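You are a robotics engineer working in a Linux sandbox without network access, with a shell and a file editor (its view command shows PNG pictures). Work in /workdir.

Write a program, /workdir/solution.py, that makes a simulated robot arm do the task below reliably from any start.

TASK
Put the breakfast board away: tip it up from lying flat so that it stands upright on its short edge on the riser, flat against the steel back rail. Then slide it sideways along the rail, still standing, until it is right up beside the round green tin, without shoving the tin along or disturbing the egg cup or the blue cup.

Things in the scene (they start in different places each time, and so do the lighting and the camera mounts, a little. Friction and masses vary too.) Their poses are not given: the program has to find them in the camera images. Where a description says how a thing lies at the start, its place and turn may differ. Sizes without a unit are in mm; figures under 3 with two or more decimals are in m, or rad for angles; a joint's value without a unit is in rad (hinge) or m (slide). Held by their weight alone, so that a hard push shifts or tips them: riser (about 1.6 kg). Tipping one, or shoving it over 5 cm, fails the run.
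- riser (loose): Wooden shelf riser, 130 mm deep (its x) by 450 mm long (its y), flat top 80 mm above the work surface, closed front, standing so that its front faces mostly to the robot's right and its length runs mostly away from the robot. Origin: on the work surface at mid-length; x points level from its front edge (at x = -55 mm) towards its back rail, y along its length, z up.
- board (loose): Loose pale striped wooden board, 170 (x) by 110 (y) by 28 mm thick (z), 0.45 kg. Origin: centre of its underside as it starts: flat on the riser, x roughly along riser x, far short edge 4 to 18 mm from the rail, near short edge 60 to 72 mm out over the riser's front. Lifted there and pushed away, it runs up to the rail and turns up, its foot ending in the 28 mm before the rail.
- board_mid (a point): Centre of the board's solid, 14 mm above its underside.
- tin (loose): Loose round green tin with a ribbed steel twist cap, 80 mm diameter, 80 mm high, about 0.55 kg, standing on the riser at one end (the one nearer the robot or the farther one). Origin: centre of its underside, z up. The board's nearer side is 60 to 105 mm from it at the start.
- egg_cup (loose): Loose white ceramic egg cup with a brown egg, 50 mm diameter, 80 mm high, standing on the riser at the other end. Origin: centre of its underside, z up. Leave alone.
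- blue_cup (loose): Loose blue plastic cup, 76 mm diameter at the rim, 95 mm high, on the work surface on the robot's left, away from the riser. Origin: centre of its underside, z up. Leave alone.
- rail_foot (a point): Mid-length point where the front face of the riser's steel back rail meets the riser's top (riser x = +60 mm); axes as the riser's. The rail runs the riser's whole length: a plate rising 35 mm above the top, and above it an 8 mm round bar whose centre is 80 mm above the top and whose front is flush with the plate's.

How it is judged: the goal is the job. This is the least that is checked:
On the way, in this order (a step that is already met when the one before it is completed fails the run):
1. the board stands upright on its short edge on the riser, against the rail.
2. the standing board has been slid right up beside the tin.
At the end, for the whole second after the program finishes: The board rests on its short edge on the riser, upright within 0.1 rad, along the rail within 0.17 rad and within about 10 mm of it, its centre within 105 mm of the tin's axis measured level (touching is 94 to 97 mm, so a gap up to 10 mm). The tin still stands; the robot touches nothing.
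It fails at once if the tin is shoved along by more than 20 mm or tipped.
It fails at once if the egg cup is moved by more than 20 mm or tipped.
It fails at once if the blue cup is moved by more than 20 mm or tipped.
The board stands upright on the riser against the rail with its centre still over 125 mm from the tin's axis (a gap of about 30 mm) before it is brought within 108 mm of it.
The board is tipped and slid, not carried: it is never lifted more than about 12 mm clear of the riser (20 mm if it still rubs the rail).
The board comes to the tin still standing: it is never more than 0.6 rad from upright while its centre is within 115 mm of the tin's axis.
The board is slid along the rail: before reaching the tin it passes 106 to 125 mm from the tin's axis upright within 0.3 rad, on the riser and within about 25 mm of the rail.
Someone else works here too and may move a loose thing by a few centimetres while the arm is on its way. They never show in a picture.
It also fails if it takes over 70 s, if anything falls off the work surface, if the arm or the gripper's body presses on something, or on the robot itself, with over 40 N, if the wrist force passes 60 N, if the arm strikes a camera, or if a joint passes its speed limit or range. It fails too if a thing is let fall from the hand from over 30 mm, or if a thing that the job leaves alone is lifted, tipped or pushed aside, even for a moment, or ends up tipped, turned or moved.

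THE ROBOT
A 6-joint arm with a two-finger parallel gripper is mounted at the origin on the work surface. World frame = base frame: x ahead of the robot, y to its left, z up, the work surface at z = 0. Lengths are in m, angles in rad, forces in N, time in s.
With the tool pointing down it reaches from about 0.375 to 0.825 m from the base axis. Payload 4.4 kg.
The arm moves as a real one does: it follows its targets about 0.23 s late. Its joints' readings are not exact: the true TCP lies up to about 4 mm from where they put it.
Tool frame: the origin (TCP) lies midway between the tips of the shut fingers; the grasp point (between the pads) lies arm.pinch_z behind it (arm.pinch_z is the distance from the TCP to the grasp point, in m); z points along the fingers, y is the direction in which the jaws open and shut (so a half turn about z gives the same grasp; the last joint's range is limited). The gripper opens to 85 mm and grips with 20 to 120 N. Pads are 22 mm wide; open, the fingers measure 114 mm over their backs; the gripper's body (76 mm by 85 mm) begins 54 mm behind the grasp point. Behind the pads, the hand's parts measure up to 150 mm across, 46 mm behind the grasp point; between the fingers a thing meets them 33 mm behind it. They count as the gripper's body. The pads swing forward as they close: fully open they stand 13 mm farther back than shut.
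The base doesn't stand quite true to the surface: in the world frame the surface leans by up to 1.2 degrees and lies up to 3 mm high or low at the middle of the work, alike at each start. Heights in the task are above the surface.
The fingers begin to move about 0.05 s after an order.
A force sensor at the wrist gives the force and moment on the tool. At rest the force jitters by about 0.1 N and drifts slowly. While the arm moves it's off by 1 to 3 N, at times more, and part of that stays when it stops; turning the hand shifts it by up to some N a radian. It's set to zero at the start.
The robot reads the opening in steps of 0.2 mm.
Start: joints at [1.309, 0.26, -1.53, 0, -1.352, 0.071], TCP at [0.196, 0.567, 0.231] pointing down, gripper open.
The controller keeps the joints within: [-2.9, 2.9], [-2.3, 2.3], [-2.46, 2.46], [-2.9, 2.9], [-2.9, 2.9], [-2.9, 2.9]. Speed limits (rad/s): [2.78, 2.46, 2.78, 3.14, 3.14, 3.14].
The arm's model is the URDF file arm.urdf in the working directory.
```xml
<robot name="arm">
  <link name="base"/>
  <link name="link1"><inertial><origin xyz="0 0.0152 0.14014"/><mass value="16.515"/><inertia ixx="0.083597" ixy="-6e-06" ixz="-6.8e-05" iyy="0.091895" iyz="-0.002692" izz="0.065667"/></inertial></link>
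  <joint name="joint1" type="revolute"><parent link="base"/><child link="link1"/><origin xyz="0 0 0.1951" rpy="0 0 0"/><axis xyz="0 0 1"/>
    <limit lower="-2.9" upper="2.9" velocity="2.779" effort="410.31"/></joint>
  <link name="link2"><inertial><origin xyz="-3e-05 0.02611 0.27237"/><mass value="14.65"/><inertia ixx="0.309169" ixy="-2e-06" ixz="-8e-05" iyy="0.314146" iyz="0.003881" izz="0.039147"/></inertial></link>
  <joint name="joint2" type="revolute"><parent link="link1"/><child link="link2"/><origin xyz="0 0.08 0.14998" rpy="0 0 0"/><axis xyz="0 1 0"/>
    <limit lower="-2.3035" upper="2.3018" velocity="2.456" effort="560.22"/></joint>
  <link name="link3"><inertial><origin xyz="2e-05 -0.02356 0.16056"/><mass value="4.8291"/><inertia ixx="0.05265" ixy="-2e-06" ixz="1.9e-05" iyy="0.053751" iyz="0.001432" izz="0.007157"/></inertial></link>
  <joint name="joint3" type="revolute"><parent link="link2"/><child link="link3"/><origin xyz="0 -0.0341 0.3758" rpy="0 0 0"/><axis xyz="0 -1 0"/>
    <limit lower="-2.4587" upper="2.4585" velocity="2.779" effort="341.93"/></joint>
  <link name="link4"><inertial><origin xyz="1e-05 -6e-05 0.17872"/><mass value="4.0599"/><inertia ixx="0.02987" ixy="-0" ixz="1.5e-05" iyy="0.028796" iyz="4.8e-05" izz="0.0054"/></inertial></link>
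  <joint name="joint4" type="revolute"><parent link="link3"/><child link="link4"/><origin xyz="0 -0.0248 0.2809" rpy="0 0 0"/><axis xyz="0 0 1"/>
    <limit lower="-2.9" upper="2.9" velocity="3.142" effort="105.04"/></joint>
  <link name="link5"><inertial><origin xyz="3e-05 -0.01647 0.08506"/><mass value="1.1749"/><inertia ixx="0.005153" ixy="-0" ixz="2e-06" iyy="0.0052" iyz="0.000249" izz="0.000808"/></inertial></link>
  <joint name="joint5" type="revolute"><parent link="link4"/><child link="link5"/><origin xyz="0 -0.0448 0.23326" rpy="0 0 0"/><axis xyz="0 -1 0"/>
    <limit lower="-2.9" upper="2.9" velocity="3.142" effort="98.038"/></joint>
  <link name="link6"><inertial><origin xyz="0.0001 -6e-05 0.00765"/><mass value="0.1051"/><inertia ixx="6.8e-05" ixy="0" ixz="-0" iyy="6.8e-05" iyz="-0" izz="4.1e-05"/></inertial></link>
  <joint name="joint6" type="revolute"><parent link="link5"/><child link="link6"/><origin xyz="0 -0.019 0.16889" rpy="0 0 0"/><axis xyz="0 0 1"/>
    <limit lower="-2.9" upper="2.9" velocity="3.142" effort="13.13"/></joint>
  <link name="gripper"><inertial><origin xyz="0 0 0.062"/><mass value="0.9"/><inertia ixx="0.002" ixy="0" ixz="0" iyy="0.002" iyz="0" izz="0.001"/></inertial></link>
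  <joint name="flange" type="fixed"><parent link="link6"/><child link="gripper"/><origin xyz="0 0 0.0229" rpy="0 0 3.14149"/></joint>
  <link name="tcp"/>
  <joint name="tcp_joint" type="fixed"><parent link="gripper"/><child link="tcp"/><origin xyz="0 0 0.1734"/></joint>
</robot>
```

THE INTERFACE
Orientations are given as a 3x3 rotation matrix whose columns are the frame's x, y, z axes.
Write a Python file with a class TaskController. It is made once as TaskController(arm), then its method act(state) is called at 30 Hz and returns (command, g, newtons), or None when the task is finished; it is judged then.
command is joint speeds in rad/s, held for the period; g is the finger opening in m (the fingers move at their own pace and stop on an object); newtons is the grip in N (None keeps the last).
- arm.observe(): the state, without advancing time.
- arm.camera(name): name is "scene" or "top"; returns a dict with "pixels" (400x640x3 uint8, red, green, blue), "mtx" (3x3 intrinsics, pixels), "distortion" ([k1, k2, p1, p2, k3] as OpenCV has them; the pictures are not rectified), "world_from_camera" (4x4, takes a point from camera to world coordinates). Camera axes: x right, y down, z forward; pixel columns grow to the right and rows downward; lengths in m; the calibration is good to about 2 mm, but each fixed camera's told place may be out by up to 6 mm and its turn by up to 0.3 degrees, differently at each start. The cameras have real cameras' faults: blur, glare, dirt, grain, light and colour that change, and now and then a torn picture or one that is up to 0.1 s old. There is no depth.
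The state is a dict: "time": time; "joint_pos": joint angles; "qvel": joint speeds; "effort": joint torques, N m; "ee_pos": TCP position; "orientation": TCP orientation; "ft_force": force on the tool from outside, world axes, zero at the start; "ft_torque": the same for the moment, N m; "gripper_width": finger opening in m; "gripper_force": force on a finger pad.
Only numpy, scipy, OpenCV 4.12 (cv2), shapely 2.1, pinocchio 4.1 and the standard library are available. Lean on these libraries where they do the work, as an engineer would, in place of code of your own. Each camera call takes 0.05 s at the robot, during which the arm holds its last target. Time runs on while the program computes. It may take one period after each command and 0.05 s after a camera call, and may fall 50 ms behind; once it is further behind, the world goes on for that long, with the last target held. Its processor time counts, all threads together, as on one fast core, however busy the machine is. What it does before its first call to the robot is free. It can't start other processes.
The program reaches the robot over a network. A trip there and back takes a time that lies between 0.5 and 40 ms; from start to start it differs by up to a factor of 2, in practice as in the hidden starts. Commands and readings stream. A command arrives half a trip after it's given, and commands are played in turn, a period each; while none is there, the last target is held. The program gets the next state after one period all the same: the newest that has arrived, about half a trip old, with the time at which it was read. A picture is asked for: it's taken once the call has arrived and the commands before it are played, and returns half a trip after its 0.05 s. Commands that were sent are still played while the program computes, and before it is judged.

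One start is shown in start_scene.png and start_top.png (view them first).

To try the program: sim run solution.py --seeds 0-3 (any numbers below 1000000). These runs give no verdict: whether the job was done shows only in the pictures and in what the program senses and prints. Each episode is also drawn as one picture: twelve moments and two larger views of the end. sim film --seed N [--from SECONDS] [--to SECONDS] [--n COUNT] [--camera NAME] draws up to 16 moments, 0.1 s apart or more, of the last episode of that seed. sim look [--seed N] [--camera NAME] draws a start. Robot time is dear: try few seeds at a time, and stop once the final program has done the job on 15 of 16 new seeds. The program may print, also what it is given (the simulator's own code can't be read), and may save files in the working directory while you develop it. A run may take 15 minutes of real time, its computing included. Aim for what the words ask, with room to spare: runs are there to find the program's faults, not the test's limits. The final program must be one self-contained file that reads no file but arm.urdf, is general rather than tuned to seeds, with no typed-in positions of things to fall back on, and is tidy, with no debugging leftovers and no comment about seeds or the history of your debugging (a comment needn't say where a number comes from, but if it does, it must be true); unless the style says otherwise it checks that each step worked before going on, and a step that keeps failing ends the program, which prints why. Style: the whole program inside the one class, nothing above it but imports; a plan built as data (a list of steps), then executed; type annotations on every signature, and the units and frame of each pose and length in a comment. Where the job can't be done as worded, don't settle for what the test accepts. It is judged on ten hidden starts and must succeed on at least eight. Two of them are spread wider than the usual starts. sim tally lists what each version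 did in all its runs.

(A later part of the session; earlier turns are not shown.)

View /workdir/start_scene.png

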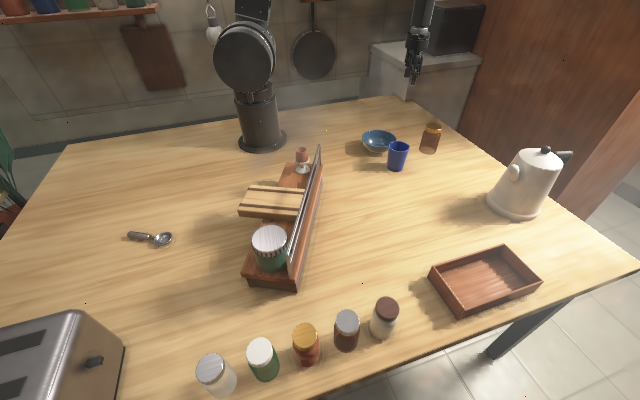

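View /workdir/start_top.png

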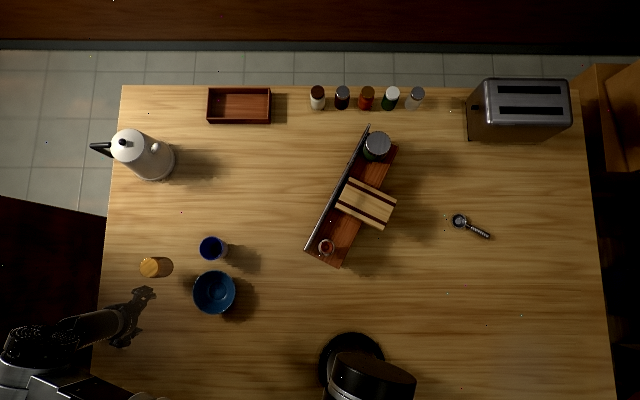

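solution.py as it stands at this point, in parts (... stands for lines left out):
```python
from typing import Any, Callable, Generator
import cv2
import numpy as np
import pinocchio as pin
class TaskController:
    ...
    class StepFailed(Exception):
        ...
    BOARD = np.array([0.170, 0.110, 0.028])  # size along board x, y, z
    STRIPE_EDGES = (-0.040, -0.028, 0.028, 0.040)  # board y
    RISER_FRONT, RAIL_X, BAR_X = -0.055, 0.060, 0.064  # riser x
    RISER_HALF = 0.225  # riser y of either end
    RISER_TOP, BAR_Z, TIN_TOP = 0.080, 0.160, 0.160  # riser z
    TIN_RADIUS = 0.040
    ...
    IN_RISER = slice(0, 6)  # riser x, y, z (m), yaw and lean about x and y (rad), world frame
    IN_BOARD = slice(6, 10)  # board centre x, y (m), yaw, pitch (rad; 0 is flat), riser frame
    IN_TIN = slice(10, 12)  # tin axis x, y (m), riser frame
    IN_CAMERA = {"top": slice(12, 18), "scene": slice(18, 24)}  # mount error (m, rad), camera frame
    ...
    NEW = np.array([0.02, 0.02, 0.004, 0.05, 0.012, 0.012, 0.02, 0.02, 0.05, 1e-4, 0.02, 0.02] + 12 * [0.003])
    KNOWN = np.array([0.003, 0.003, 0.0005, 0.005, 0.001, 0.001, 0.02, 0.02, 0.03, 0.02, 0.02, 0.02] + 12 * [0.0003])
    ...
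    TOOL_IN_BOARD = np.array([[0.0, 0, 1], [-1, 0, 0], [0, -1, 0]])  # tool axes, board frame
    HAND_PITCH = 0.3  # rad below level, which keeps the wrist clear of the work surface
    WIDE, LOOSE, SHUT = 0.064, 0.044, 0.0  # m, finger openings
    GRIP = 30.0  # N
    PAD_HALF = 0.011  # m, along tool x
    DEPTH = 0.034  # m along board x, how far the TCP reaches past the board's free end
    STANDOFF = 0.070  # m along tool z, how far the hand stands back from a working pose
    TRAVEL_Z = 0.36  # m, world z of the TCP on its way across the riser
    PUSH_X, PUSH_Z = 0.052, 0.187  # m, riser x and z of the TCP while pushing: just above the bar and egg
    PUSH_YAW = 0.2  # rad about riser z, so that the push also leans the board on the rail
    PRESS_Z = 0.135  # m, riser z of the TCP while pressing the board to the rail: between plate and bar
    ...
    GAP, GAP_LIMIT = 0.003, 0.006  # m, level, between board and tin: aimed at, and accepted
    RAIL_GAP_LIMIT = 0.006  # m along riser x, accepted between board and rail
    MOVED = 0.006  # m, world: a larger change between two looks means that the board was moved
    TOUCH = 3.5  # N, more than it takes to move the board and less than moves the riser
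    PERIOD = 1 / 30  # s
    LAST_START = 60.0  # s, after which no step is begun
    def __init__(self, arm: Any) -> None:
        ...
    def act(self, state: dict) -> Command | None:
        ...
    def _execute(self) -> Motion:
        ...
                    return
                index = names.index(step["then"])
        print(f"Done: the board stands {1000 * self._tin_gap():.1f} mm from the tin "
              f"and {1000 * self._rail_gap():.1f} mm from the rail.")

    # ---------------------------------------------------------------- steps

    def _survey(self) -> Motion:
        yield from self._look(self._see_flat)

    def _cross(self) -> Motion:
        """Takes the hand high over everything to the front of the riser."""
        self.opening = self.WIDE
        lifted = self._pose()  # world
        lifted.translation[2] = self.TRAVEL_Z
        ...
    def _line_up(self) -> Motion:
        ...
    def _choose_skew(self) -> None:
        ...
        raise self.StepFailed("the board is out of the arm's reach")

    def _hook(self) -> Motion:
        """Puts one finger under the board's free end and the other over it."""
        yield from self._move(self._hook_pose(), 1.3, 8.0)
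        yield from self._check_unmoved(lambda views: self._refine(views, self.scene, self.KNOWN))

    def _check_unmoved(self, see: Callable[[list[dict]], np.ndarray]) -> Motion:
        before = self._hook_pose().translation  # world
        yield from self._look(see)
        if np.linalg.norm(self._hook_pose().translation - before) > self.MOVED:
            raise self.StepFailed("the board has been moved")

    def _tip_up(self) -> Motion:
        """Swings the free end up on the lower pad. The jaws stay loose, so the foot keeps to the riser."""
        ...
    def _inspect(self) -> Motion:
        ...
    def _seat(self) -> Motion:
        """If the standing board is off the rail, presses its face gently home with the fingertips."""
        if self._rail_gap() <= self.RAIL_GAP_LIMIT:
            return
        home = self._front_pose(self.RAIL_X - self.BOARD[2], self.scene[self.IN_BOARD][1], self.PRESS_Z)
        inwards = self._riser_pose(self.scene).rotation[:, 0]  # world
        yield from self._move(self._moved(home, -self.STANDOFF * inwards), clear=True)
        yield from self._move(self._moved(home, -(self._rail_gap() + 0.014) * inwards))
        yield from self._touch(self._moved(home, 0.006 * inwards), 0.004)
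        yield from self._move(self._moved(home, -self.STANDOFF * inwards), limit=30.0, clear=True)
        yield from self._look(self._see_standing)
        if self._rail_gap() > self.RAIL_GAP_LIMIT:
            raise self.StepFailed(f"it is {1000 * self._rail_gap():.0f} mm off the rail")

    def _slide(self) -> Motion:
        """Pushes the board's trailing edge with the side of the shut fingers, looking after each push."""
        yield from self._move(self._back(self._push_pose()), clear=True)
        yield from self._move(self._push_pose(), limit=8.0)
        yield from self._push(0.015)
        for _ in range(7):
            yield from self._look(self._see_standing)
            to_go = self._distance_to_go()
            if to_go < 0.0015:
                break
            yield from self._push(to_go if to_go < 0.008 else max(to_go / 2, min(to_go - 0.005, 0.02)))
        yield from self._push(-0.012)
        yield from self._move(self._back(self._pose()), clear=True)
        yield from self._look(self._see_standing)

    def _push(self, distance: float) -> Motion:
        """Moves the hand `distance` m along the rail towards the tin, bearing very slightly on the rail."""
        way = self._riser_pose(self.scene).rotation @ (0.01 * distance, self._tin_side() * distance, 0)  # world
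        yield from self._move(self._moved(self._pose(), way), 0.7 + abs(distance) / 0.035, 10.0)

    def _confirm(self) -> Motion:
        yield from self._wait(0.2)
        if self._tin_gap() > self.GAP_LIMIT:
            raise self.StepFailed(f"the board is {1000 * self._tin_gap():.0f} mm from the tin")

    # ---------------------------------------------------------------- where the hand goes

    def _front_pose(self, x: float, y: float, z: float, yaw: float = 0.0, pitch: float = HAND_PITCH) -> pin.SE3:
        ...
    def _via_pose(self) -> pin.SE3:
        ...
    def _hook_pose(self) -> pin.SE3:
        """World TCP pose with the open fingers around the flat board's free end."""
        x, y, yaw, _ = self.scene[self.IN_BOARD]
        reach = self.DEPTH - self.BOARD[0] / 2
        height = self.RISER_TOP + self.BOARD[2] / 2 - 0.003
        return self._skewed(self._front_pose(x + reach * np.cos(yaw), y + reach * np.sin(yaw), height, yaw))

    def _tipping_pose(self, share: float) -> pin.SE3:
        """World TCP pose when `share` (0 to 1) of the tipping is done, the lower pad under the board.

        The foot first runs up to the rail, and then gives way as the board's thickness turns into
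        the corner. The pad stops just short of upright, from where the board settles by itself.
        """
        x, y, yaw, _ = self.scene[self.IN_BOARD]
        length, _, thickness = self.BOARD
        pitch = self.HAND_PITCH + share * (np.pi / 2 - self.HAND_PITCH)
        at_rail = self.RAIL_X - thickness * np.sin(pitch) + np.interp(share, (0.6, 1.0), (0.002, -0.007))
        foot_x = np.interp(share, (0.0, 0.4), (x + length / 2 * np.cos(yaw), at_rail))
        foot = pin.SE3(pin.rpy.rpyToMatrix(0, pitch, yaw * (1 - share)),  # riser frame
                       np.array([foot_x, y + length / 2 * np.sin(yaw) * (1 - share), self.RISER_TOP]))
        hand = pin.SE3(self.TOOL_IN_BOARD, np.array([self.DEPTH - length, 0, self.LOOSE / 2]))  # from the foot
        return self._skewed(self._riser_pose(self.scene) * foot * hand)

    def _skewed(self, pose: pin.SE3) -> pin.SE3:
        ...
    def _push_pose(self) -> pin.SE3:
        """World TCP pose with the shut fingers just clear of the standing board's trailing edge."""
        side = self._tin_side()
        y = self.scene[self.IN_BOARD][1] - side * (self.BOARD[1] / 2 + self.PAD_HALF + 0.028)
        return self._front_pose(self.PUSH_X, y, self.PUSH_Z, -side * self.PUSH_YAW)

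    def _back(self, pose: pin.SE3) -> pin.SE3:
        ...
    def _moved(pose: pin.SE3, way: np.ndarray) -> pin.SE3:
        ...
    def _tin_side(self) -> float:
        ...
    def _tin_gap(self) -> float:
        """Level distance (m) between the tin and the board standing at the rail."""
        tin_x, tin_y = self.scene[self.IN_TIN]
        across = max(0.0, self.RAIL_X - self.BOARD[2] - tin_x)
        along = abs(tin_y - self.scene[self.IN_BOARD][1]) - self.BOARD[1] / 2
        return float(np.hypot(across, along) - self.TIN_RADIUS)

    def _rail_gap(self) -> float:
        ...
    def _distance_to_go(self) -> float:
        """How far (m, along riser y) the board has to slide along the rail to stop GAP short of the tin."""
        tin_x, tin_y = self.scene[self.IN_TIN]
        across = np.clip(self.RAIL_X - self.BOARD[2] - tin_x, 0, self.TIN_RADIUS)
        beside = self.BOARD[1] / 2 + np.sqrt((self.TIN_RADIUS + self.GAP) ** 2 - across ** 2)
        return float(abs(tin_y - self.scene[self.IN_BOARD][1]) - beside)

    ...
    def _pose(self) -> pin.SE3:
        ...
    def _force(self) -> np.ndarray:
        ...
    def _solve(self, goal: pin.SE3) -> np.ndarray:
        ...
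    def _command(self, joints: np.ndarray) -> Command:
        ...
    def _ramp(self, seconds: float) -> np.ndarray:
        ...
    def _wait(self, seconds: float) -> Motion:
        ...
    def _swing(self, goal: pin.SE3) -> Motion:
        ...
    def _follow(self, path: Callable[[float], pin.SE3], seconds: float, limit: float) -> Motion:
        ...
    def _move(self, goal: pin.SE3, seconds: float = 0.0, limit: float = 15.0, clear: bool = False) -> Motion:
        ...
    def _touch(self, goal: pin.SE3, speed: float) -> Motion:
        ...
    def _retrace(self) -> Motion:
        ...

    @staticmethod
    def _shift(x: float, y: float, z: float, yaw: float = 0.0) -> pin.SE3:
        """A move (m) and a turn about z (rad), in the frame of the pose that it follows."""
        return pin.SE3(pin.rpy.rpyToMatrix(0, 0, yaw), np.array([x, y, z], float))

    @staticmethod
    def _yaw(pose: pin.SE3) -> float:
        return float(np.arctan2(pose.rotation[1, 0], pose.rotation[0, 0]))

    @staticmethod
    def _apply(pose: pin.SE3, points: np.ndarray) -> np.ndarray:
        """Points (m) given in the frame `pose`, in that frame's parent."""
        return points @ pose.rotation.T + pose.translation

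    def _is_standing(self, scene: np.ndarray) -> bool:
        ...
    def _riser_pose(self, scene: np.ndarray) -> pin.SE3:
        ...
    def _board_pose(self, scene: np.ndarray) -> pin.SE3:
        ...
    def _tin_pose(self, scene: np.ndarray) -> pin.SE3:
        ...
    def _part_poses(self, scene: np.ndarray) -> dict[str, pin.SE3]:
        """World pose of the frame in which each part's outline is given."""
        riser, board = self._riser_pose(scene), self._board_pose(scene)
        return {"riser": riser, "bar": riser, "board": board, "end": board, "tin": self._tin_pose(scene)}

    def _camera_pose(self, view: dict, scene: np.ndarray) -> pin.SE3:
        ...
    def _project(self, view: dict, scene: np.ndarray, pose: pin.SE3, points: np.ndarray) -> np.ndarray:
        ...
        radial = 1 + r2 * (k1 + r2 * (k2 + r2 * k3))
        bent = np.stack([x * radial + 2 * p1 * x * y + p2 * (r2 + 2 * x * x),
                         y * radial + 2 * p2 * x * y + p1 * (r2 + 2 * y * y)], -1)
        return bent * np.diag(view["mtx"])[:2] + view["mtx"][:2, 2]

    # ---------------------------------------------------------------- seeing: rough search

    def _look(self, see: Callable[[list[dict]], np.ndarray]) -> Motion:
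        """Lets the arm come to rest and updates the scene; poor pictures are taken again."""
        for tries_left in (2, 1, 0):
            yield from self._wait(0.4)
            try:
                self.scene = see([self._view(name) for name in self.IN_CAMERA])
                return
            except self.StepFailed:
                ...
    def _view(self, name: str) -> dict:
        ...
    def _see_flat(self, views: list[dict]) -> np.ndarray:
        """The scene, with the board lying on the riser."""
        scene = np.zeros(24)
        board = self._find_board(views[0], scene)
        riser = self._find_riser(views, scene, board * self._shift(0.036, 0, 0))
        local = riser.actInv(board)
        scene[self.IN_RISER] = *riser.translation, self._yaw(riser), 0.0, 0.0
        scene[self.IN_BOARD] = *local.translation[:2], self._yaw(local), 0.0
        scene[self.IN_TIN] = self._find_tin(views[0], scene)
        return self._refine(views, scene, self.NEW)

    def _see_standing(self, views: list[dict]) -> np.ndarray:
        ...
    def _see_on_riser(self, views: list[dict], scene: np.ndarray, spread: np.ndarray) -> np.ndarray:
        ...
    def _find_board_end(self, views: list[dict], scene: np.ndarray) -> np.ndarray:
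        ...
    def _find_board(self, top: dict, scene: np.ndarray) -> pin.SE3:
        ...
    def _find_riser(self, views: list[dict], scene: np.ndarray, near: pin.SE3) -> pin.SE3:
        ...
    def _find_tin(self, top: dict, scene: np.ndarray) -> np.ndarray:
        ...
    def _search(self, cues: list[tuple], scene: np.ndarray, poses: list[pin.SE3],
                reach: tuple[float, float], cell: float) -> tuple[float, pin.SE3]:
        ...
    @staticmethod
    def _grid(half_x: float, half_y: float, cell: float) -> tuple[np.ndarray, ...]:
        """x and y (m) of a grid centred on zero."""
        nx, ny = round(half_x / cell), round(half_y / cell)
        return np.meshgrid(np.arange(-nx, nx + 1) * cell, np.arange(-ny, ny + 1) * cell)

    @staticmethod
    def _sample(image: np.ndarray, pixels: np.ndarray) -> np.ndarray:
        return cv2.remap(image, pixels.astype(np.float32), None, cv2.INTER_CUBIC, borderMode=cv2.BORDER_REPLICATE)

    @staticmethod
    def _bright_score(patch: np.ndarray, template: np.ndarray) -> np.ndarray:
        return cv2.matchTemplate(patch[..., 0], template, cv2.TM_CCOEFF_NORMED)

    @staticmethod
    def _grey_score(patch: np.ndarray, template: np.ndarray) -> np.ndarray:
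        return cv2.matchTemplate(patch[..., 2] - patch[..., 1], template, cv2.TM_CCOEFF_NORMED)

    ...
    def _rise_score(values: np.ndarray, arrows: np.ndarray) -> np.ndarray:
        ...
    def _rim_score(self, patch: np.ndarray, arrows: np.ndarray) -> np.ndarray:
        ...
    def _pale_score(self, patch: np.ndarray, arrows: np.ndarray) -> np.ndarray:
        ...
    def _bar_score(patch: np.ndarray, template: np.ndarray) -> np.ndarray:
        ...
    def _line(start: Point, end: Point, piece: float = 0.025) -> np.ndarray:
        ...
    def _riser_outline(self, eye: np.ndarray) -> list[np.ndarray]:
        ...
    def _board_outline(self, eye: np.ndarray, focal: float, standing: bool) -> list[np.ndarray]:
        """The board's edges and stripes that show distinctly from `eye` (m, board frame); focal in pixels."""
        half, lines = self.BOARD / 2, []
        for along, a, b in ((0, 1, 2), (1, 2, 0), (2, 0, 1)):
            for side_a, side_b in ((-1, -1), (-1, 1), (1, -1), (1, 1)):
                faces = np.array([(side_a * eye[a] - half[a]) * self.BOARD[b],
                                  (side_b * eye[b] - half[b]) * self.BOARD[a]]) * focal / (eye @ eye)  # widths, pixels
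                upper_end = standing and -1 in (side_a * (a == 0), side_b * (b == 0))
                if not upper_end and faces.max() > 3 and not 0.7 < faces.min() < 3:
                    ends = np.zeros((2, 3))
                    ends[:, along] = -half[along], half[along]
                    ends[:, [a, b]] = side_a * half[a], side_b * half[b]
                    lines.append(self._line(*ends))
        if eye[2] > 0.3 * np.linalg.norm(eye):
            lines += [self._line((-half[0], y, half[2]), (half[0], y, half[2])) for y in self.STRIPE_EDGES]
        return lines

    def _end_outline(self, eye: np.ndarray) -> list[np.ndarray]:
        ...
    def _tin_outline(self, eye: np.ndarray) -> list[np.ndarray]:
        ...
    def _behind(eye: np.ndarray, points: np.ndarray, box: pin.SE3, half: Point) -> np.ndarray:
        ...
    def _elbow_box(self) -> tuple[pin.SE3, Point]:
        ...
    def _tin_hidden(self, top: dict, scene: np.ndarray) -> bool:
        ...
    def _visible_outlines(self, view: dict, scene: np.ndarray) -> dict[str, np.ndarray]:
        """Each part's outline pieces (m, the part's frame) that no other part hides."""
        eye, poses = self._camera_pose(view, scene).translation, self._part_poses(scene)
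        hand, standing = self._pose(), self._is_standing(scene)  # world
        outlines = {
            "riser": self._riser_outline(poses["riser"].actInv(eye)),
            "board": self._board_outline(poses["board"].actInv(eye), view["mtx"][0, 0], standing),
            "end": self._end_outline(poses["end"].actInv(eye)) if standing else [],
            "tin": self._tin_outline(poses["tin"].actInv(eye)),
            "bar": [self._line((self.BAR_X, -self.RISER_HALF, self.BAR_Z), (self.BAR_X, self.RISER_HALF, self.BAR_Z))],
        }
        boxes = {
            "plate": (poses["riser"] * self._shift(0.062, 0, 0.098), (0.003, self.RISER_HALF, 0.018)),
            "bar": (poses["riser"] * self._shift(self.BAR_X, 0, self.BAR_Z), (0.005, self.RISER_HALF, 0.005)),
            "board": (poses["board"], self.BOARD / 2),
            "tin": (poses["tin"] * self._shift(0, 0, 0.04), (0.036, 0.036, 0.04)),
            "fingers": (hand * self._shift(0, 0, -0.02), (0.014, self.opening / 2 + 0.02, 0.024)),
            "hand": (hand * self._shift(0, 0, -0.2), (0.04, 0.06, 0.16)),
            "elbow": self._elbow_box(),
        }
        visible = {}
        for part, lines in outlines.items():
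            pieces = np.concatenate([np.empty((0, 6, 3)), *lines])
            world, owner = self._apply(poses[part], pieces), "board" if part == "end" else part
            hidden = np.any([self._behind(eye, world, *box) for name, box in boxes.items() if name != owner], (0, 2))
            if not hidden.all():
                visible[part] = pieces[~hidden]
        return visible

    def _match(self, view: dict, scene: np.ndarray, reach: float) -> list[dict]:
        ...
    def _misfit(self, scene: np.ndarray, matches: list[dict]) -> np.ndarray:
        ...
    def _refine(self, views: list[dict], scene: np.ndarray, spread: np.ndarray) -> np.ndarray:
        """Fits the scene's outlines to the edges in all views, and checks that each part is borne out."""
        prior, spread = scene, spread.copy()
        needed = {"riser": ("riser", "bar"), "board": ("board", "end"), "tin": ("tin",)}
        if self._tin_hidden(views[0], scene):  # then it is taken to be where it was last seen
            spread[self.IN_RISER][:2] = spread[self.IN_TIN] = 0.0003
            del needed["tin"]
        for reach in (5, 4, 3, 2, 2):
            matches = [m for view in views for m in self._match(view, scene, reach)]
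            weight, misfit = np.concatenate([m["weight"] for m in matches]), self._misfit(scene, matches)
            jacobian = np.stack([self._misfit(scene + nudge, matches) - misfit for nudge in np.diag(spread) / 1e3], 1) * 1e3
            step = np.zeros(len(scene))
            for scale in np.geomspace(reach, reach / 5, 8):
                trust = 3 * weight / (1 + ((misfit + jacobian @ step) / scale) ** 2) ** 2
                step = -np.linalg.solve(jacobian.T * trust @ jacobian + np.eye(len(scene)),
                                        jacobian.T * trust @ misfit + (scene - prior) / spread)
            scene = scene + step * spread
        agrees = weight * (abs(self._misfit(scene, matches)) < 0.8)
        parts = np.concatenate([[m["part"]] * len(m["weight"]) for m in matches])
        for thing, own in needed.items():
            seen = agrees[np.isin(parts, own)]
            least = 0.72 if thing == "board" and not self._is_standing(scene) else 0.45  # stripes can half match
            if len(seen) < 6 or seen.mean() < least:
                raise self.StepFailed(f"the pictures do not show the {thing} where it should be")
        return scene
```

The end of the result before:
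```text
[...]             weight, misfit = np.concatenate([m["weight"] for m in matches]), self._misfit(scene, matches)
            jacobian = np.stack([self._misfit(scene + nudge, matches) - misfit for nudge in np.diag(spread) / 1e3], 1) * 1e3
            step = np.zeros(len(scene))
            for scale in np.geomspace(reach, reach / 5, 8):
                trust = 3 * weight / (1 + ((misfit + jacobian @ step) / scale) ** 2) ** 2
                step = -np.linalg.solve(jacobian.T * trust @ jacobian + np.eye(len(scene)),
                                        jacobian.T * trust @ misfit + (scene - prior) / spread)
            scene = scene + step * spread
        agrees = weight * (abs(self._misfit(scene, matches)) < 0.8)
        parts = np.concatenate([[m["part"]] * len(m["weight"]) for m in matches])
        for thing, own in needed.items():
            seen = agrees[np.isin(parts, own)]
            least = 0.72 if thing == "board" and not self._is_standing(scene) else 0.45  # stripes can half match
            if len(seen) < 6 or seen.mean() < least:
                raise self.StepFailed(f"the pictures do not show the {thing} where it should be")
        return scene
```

```bash
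cd /workdir; python3 - <<'E'
s=open('solution.py').read()
def rep(a,b):
    global s
    assert a in s,a
    s=s.replace(a,b)
rep('''    def _survey(self) -> Motion:
''','''    def _survey(self) -> Motion:
        """Finds the riser, the flat board and the tin."""
''')
rep('''np.ndarray]) -> Motion:
        before =''','''np.ndarray]) -> Motion:
        """Looks again, and fails if the board is not where the hand was sent."""
        before =''')
rep('''    def _confirm(self) -> Motion:
''','''    def _confirm(self) -> Motion:
        """Checks the gap in the last look, which was taken with the hand clear."""
''')
rep('''        home = self._front_pose(self.RAIL_X - self.BOARD[2], self.scene[self.IN_BOARD][1], self.PRESS_Z)
''','''        home = self._front_pose(self.RAIL_X - self.BOARD[2], self.scene[self.IN_BOARD][1], self.PRESS_Z)  # world
''')
rep('''        yield from self._push(0.015)
''','''        yield from self._push(0.015)  # takes up most of the clearance
''')
rep('''            to_go = self._distance_to_go()
''','''            to_go = self._distance_to_go()  # m along riser y; the pushes get shorter as the tin gets nearer
''')
rep('''        reach = self.DEPTH - self.BOARD[0] / 2
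        height = self.RISER_TOP + self.BOARD[2] / 2 - 0.003
''','''        reach = self.DEPTH - self.BOARD[0] / 2  # m, board x
        height = self.RISER_TOP + self.BOARD[2] / 2 - 0.003  # m, riser z
''')
rep('''        at_rail = self.RAIL_X - thickness * np.sin(pitch) + np.interp(share, (0.6, 1.0), (0.002, -0.007))
        foot_x = np.interp(share, (0.0, 0.4), (x + length / 2 * np.cos(yaw), at_rail))
''','''        lead = np.interp(share, (0.6, 1.0), (0.002, -0.007))  # m along riser x, of the pad over the board
        at_rail = self.RAIL_X - thickness * np.sin(pitch) + lead  # m, riser x
        foot_x = np.interp(share, (0.0, 0.4), (x + length / 2 * np.cos(yaw), at_rail))  # m, riser x
''')
rep("self.PAD_HALF + 0.028)","self.PAD_HALF + 0.028)  # m, riser y")
rep('''        x, y, yaw, _ = self.scene[self.IN_BOARD]
''','''        x, y, yaw, _ = self.scene[self.IN_BOARD]  # m and rad, riser frame
''')
rep('''        tin_x, tin_y = self.scene[self.IN_TIN]
''','''        tin_x, tin_y = self.scene[self.IN_TIN]  # m, riser frame
''')
rep('''        boxes = {
''','''        boxes = {  # world pose and half sizes (m)
''')
rep('''        hand, standing = self._pose(), self._is_standing(scene)  # world
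''','''        hand = self._pose()  # world
        standing = self._is_standing(scene)
''')
rep('''            jacobian = np.stack([self._misfit(scene + nudge, matches) - misfit for nudge in np.diag(spread) / 1e3], 1) * 1e3
            step = np.zeros(len(scene))
            for scale in np.geomspace(reach, reach / 5, 8):
''','''            nudged = [self._misfit(scene + nudge, matches) for nudge in np.diag(spread) / 1e3]
            jacobian = (np.array(nudged) - misfit).T * 1e3  # pixels per deviation
            step = np.zeros(len(scene))
            for scale in np.geomspace(reach, reach / 5, 8):  # Gauss-Newton, ever harder on outliers
''')
rep('''                faces = np.array([(side_a * eye[a] - half[a]) * self.BOARD[b],
                                  (side_b * eye[b] - half[b]) * self.BOARD[a]]) * focal / (eye @ eye)  # widths, pixels
''','''                faces = np.array([(side_a * eye[a] - half[a]) * self.BOARD[b],  # seen widths, pixels
                                  (side_b * eye[b] - half[b]) * self.BOARD[a]]) * focal / (eye @ eye)
''')
rep('''    def _sample(image: np.ndarray, pixels: np.ndarray) -> np.ndarray:
''','''    def _sample(image: np.ndarray, pixels: np.ndarray) -> np.ndarray:
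        """The picture's values at fractional pixels."""
''')
rep('''        return cv2.matchTemplate(patch[..., 0], template''','''        """Correlation of the template with brightness."""
        return cv2.matchTemplate(patch[..., 0], template''')
rep('''        return cv2.matchTemplate(patch[..., 2] - patch[..., 1], template''','''        """Correlation of the template with how grey, rather than wood-coloured, the picture is."""
        return cv2.matchTemplate(patch[..., 2] - patch[..., 1], template''')
rep('''    def _yaw(pose: pin.SE3) -> float:
''','''    def _yaw(pose: pin.SE3) -> float:
        """Turn (rad) of a pose about its parent frame's z."""
''')
rep("        riser, board = self._riser_pose(scene), self._board_pose(scene)\n","        riser, board = self._riser_pose(scene), self._board_pose(scene)\n")
rep('''        board = self._find_board(views[0], scene)
        riser = self._find_riser(views, scene, board * self._shift(0.036, 0, 0))
        local = riser.actInv(board)
''','''        board = self._find_board(views[0], scene)  # world
        riser = self._find_riser(views, scene, board * self._shift(0.036, 0, 0))  # world; the board overhangs it
        local = riser.actInv(board)  # riser frame
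''')
open('solution.py','w').write(s)
E
awk 'length>120{print FILENAME": "FNR}' solution.py; sed -n '285,520p' solution.py; python3 - <<'E'
import cv2,numpy as np,time,pickle,pinocchio as pin
from solution import TaskController as C
c=C(None); v={**pickle.load(open('data/s0.pkl','rb'))['top'][0],'name':'top'}; P=np.random.rand(30000,3)*.2
t=time.time(); a=c._project(v,np.zeros(24),pin.SE3.Identity(),P); t1=time.time(); T=np.linalg.inv(v['world_from_camera'])
b=cv2.projectPoints(P,cv2.Rodrigues(T[:3,:3])[0],T[:3,3],v['mtx'],np.array(v['distortion']))[0][:,0]; print(t1-t,time.time()-t1,abs(a-b).max())
E
```

```bash
cd /workdir; sim run solution.py --seeds 200-203 | sed 's/peaks (.*limit)//'; sim run solution.py --seeds 204-207 | sed 's/peaks (.*limit)//'
```

```text
        along = abs(tin_y - self.scene[self.IN_BOARD][1]) - self.BOARD[1] / 2
        return float(np.hypot(across, along) - self.TIN_RADIUS)

    def _rail_gap(self) -> float:
        """How far (m, along riser x) the standing board's upper end is from flush with the rail, at worst."""
        x, _, yaw, pitch = self.scene[self.IN_BOARD]
        end_x = x - self.BOARD[0] / 2 * np.cos(pitch)
        return float(abs(self.RAIL_X - end_x - self.BOARD[2] / 2) + abs(yaw) * self.BOARD[1] / 2)

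    def _distance_to_go(self) -> float:
        """How far (m, along riser y) the board has to slide along the rail to stop GAP short of the tin."""
        tin_x, tin_y = self.scene[self.IN_TIN]  # m, riser frame
        across = np.clip(self.RAIL_X - self.BOARD[2] - tin_x, 0, self.TIN_RADIUS)
        beside = self.BOARD[1] / 2 + np.sqrt((self.TIN_RADIUS + self.GAP) ** 2 - across ** 2)
        return float(abs(tin_y - self.scene[self.IN_BOARD][1]) - beside)

    # ---------------------------------------------------------------- moving

    def _pose(self) -> pin.SE3:
        """World TCP pose at the present joint target."""
        pin.framesForwardKinematics(self.model, self.data, self.joints)
        return self.data.oMf[self.tcp].copy()

    def _force(self) -> np.ndarray:
        """Force on the tool (N, world frame)."""
        return np.array(self.state["ft_force"])

    def _solve(self, goal: pin.SE3) -> np.ndarray:
        """Joint angles (rad), in the arm's present posture, that put the TCP at `goal` (world)."""
        joints, here = self.joints.copy(), self._pose().translation
        joints[0] += np.arctan2(*goal.translation[1::-1]) - np.arctan2(*here[1::-1])
        for _ in range(200):
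            pin.framesForwardKinematics(self.model, self.data, joints)
            pose = self.data.oMf[self.tcp]
            error = np.r_[goal.translation - pose.translation, pin.log3(goal.rotation @ pose.rotation.T)]
            if np.linalg.norm(error) < 1e-6:
                if np.all(abs(joints) < self.model.upperPositionLimit - 0.05):
                    return joints
                break
            jacobian = pin.computeFrameJacobian(self.model, self.data, joints, self.tcp, pin.LOCAL_WORLD_ALIGNED)
            step = np.linalg.solve(jacobian.T @ jacobian + 1e-5 * np.eye(6), jacobian.T @ error)
            joints += step / max(1.0, abs(step).max() / 0.1)
        raise self.StepFailed("the place is out of the arm's reach")

    def _command(self, joints: np.ndarray) -> Command:
        """One period's command towards `joints` (rad), well inside the speed limits."""
        speed = (joints - self.joints) / self.PERIOD
        speed /= max(1.0, np.max(abs(speed) / (0.7 * self.model.velocityLimit)))
        self.joints = self.joints + speed * self.PERIOD
        return speed, self.opening, self.GRIP

    def _ramp(self, seconds: float) -> np.ndarray:
        """Share of a smooth move that is done after each period."""
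        return (1 - np.cos(np.linspace(0, np.pi, max(1, round(seconds / self.PERIOD)) + 1)[1:])) / 2

    def _wait(self, seconds: float) -> Motion:
        for _ in range(round(seconds / self.PERIOD)):
            yield self._command(self.joints)

    def _swing(self, goal: pin.SE3) -> Motion:
        """Move in joint space, high in free air, that takes the TCP to `goal` (world)."""
        start, end = self.joints, self._solve(goal)
        for share in self._ramp(0.6 + 1.15 * abs(end - start).max()):
            yield self._command(start + share * (end - start))

    def _follow(self, path: Callable[[float], pin.SE3], seconds: float, limit: float) -> Motion:
        """Takes the TCP along `path` (share -> world pose), unless the force changes by `limit` N."""
        zero = self._force()
        for share in self._ramp(seconds):
            if np.linalg.norm(self._force() - zero) > limit:
                raise self.StepFailed("the hand met something on its way")
            self.trail.append(self.joints)
            yield self._command(self._solve(path(share)))

    def _move(self, goal: pin.SE3, seconds: float = 0.0, limit: float = 15.0, clear: bool = False) -> Motion:
        """Straight move to `goal` (world) in at least `seconds`; `clear` if it ends clear of everything."""
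        start = self._pose()
        turn, way = pin.log3(start.rotation.T @ goal.rotation), goal.translation - start.translation
        seconds = max(seconds, 0.4 + np.linalg.norm(way) / 0.15 + np.linalg.norm(turn))
        yield from self._follow(lambda share: pin.SE3(start.rotation @ pin.exp3(share * turn),
                                                      start.translation + share * way), seconds, limit)
        if clear:
            self.trail.clear()

    def _touch(self, goal: pin.SE3, speed: float) -> Motion:
        """Creeps towards `goal` (world) at `speed` m/s, and stops early on meeting light resistance."""
        yield from self._wait(0.3)
        start, zero = self._pose(), self._force()
        way = goal.translation - start.translation  # world
        length = np.linalg.norm(way)
        for share in np.linspace(0, 1, 2 + int(length / (speed * self.PERIOD)))[1:]:
            if (zero - self._force()) @ way / length > self.TOUCH:
                return
            yield self._command(self._solve(pin.SE3.Interpolate(start, goal, share)))

    def _retrace(self) -> Motion:
        """Goes back along the trail to where the hand was last clear of everything."""
        while self.trail:
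            yield self._command(self.trail.pop())

    # ---------------------------------------------------------------- the scene's geometry

    @staticmethod
    def _shift(x: float, y: float, z: float, yaw: float = 0.0) -> pin.SE3:
        """A move (m) and a turn about z (rad), in the frame of the pose that it follows."""
        return pin.SE3(pin.rpy.rpyToMatrix(0, 0, yaw), np.array([x, y, z], float))

    @staticmethod
    def _yaw(pose: pin.SE3) -> float:
        """Turn (rad) of a pose about its parent frame's z."""
        return float(np.arctan2(pose.rotation[1, 0], pose.rotation[0, 0]))

    @staticmethod
    def _apply(pose: pin.SE3, points: np.ndarray) -> np.ndarray:
        """Points (m) given in the frame `pose`, in that frame's parent."""
        return points @ pose.rotation.T + pose.translation

    def _is_standing(self, scene: np.ndarray) -> bool:
        return bool(scene[self.IN_BOARD][3] > np.pi / 4)

    def _riser_pose(self, scene: np.ndarray) -> pin.SE3:
        """World pose of the riser frame."""
        x, y, z, yaw, lean_x, lean_y = scene[self.IN_RISER]
        return pin.SE3(pin.exp3(np.array([lean_x, lean_y, 0.0])), np.array([x, y, z])) * self._shift(0, 0, 0, yaw)

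    def _board_pose(self, scene: np.ndarray) -> pin.SE3:
        """World pose of the board frame, the board resting on the riser."""
        x, y, yaw, pitch = scene[self.IN_BOARD]
        z = self.RISER_TOP + (self.BOARD[0] * abs(np.sin(pitch)) + self.BOARD[2] * abs(np.cos(pitch))) / 2
        return self._riser_pose(scene) * pin.SE3(pin.rpy.rpyToMatrix(0, pitch, yaw), np.array([x, y, z]))

    def _tin_pose(self, scene: np.ndarray) -> pin.SE3:
        """World pose of the tin frame."""
        return self._riser_pose(scene) * self._shift(*scene[self.IN_TIN], self.RISER_TOP)

    def _part_poses(self, scene: np.ndarray) -> dict[str, pin.SE3]:
        """World pose of the frame in which each part's outline is given."""
        riser, board = self._riser_pose(scene), self._board_pose(scene)
        return {"riser": riser, "bar": riser, "board": board, "end": board, "tin": self._tin_pose(scene)}

    def _camera_pose(self, view: dict, scene: np.ndarray) -> pin.SE3:
        """World pose of a view's camera, its mount error included."""
        error = scene[self.IN_CAMERA[view["name"]]]
        return pin.SE3(view["world_from_camera"]) * pin.SE3(pin.exp3(error[3:]), error[:3])

    def _project(self, view: dict, scene: np.ndarray, pose: pin.SE3, points: np.ndarray) -> np.ndarray:
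        """Pixels of points (m) given in the frame `pose` (world). Much faster than cv2.projectPoints."""
        local = self._apply(self._camera_pose(view, scene).actInv(pose), points)
        x, y = local[..., 0] / local[..., 2], local[..., 1] / local[..., 2]
        k1, k2, p1, p2, k3 = view["distortion"]
        r2 = x * x + y * y
        radial = 1 + r2 * (k1 + r2 * (k2 + r2 * k3))
        bent = np.stack([x * radial + 2 * p1 * x * y + p2 * (r2 + 2 * x * x),
                         y * radial + 2 * p2 * x * y + p1 * (r2 + 2 * y * y)], -1)
        return bent * np.diag(view["mtx"])[:2] + view["mtx"][:2, 2]

    # ---------------------------------------------------------------- seeing: rough search

    def _look(self, see: Callable[[list[dict]], np.ndarray]) -> Motion:
        """Lets the arm come to rest and updates the scene; poor pictures are taken again."""
        for tries_left in (2, 1, 0):
            yield from self._wait(0.4)
            try:
                self.scene = see([self._view(name) for name in self.IN_CAMERA])
                return
            except self.StepFailed:
                if not tries_left:
                    raise

    def _view(self, name: str) -> dict:
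        """A camera's calibration with a denoised picture; channels: brightness, redness, blueness."""
        shots = [self.arm.camera(name) for _ in range(4)]
        stack = np.stack([shot["pixels"] for shot in shots]).astype(np.float32)
        trimmed = (stack.sum(0) - stack.max(0) - stack.min(0)) / (len(shots) - 2)
        image = cv2.transform(np.log(trimmed + 15), np.array([[0.2, 0.2, 0.2], [1, -1, 0], [-0.5, -0.5, 1]]))
        return {**shots[0], "name": name, "image": image, "smooth": cv2.GaussianBlur(image, (0, 0), 0.8)}

    def _see_flat(self, views: list[dict]) -> np.ndarray:
        """The scene, with the board lying on the riser."""
        scene = np.zeros(24)
        board = self._find_board(views[0], scene)  # world
        riser = self._find_riser(views, scene, board * self._shift(0.036, 0, 0))  # world; the board overhangs it
        local = riser.actInv(board)  # riser frame
        scene[self.IN_RISER] = *riser.translation, self._yaw(riser), 0.0, 0.0
        scene[self.IN_BOARD] = *local.translation[:2], self._yaw(local), 0.0
        scene[self.IN_TIN] = self._find_tin(views[0], scene)
        return self._refine(views, scene, self.NEW)

    def _see_standing(self, views: list[dict]) -> np.ndarray:
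        """The scene, with the board standing near the rail."""
        try:
            return self._see_on_riser(views, self.scene.copy(), self.KNOWN)
        except self.StepFailed:  # the riser itself may have been moved
            scene = self.scene.copy()
            riser = self._find_riser(views, scene, self._shift(*scene[:2], 0, scene[3]))
            scene[self.IN_RISER] = *riser.translation, self._yaw(riser), 0.0, 0.0
            return self._see_on_riser(views, scene, self.NEW)

    def _see_on_riser(self, views: list[dict], scene: np.ndarray, spread: np.ndarray) -> np.ndarray:
        """The scene, with the standing board and the tin found afresh on the given riser."""
        scene[self.IN_BOARD] = *self._find_board_end(views, scene), 0.0, np.pi / 2
        if not self._tin_hidden(views[0], scene):
            scene[self.IN_TIN] = self._find_tin(views[0], scene)
        return self._refine(views, scene, spread)

    def _find_board_end(self, views: list[dict], scene: np.ndarray) -> np.ndarray:
        """Riser x, y (m) of the standing board; found by the outline of its upper end."""
        cell, riser = 0.002, self._riser_pose(scene)
        x, y = self._grid(self.BOARD[2] / 2, self.BOARD[1] / 2, cell)
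        sides, ends = abs(x) > x.max() - cell / 2, abs(y) > y.max() - cell / 2
        inwards = np.dstack([-np.sign(x) * sides, -3 * np.sign(y) * ends])
        cues = [(view, self.RISER_TOP + self.BOARD[0], inwards, self._pale_score) for view in views]
        near = riser * self._shift(self.RAIL_X - self.BOARD[2] / 2 - 0.008, scene[self.IN_BOARD][1], 0)
        score, board = self._search(cues, scene, [near], (0.02, 0.07), cell)
        if score < 0.65:
            raise self.StepFailed("no standing board is in sight")
        return riser.actInv(board).translation[:2]

    def _find_board(self, top: dict, scene: np.ndarray) -> pin.SE3:
        """Level world pose, on the work surface, under the flat board; found by its two stripes."""
        _, y = self._grid(0.084, 0.052, 0.004)
        stripes = cv2.GaussianBlur(1.0 * (abs(abs(y) - np.abs(self.STRIPE_EDGES).mean()) > 0.007), (0, 0), 0.7)
        cues = [(top, self.RISER_TOP + self.BOARD[2], stripes, self._bright_score)]
        workspace = [self._shift(0.55, 0, 0, yaw) for yaw in np.arange(0.5, 2.4, 0.06)]
        _, rough = self._search(cues, scene, workspace, (0.3, 0.3), 0.004)
        nearby = [rough * self._shift(0, 0, 0, yaw) for yaw in np.linspace(-0.06, 0.06, 9)]
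        score, board = self._search(cues, scene, nearby, (0.012, 0.012), 0.004)
        if score < 0.6:
            raise self.StepFailed("no flat board is in sight")
        return board

    def _find_riser(self, views: list[dict], scene: np.ndarray, near: pin.SE3) -> pin.SE3:
        """Level world pose of the riser close to `near` (world); found by its rim and its steel bar."""
        cell = 0.004
        x, y = self._grid(self.BAR_X, self.RISER_HALF, cell)
        bar = 1.0 * (abs(x - self.BAR_X) < cell / 2)
0.006736278533935547 0.02448892593383789 1.7053025658242404e-13
```

```text
seed 200: ran (41.73 s, 0.47 s of it while the program computed)
  : {'wrist_N': 7.27, 'joint_speed': 0.37}
  printed:
    Done: the board stands 3.1 mm from the tin and 2.8 mm from the rail.
seed 201: ran (41.28 s, 0.5 s of it while the program computed)
  : {'wrist_N': 4.97, 'joint_speed': 0.37}
  printed:
    Done: the board stands 1.3 mm from the tin and 2.7 mm from the rail.
seed 202: ran (40.44 s, 0.67 s of it while the program computed)
  : {'wrist_N': 4.12, 'joint_speed': 0.39}
  printed:
    Done: the board stands 4.1 mm from the tin and 0.6 mm from the rail.
seed 203: ran (52.14 s, 0.51 s of it while the program computed)
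  : {'wrist_N': 4.02, 'joint_speed': 0.37}
  printed:
    Could not confirm the gap: the board is 7 mm from the tin.
    Could not confirm the gap: the board is 7 mm from the tin.
    Done: the board stands 3.5 mm from the tin and 1.7 mm from the rail.
seed 200 drawn, picture: /workdir/pics/film_37_200.png
seed 201 drawn, picture: /workdir/pics/film_37_201.png
seed 202 drawn, picture: /workdir/pics/film_37_202.png
seed 203 drawn, picture: /workdir/pics/film_37_203.png
4 run
seed 204: ran (40.15 s, 0.5 s of it while the program computed)
  : {'wrist_N': 3.99, 'joint_speed': 0.37}
  printed:
    Done: the board stands 2.9 mm from the tin and 2.4 mm from the rail.
seed 205: ran (40.73 s, 0.57 s of it while the program computed)
  : {'wrist_N': 6.13, 'joint_speed': 0.38}
  printed:
    Done: the board stands 3.2 mm from the tin and 2.1 mm from the rail.
seed 206: ran (40.31 s, 0.57 s of it while the program computed)
  : {'wrist_N': 3.53, 'joint_speed': 0.38}
  printed:
    Done: the board stands 0.0 mm from the tin and 1.5 mm from the rail.
seed 207: ran (40.19 s, 0.53 s of it while the program computed)
  : {'wrist_N': 5.58, 'joint_speed': 0.38}
  printed:
    Done: the board stands 2.8 mm from the tin and 0.5 mm from the rail.
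seed 204 drawn, picture: /workdir/pics/film_41_204.png
seed 205 drawn, picture: /workdir/pics/film_41_205.png
seed 206 drawn, picture: /workdir/pics/film_41_206.png
seed 207 drawn, picture: /workdir/pics/film_41_207.png
4 run
```

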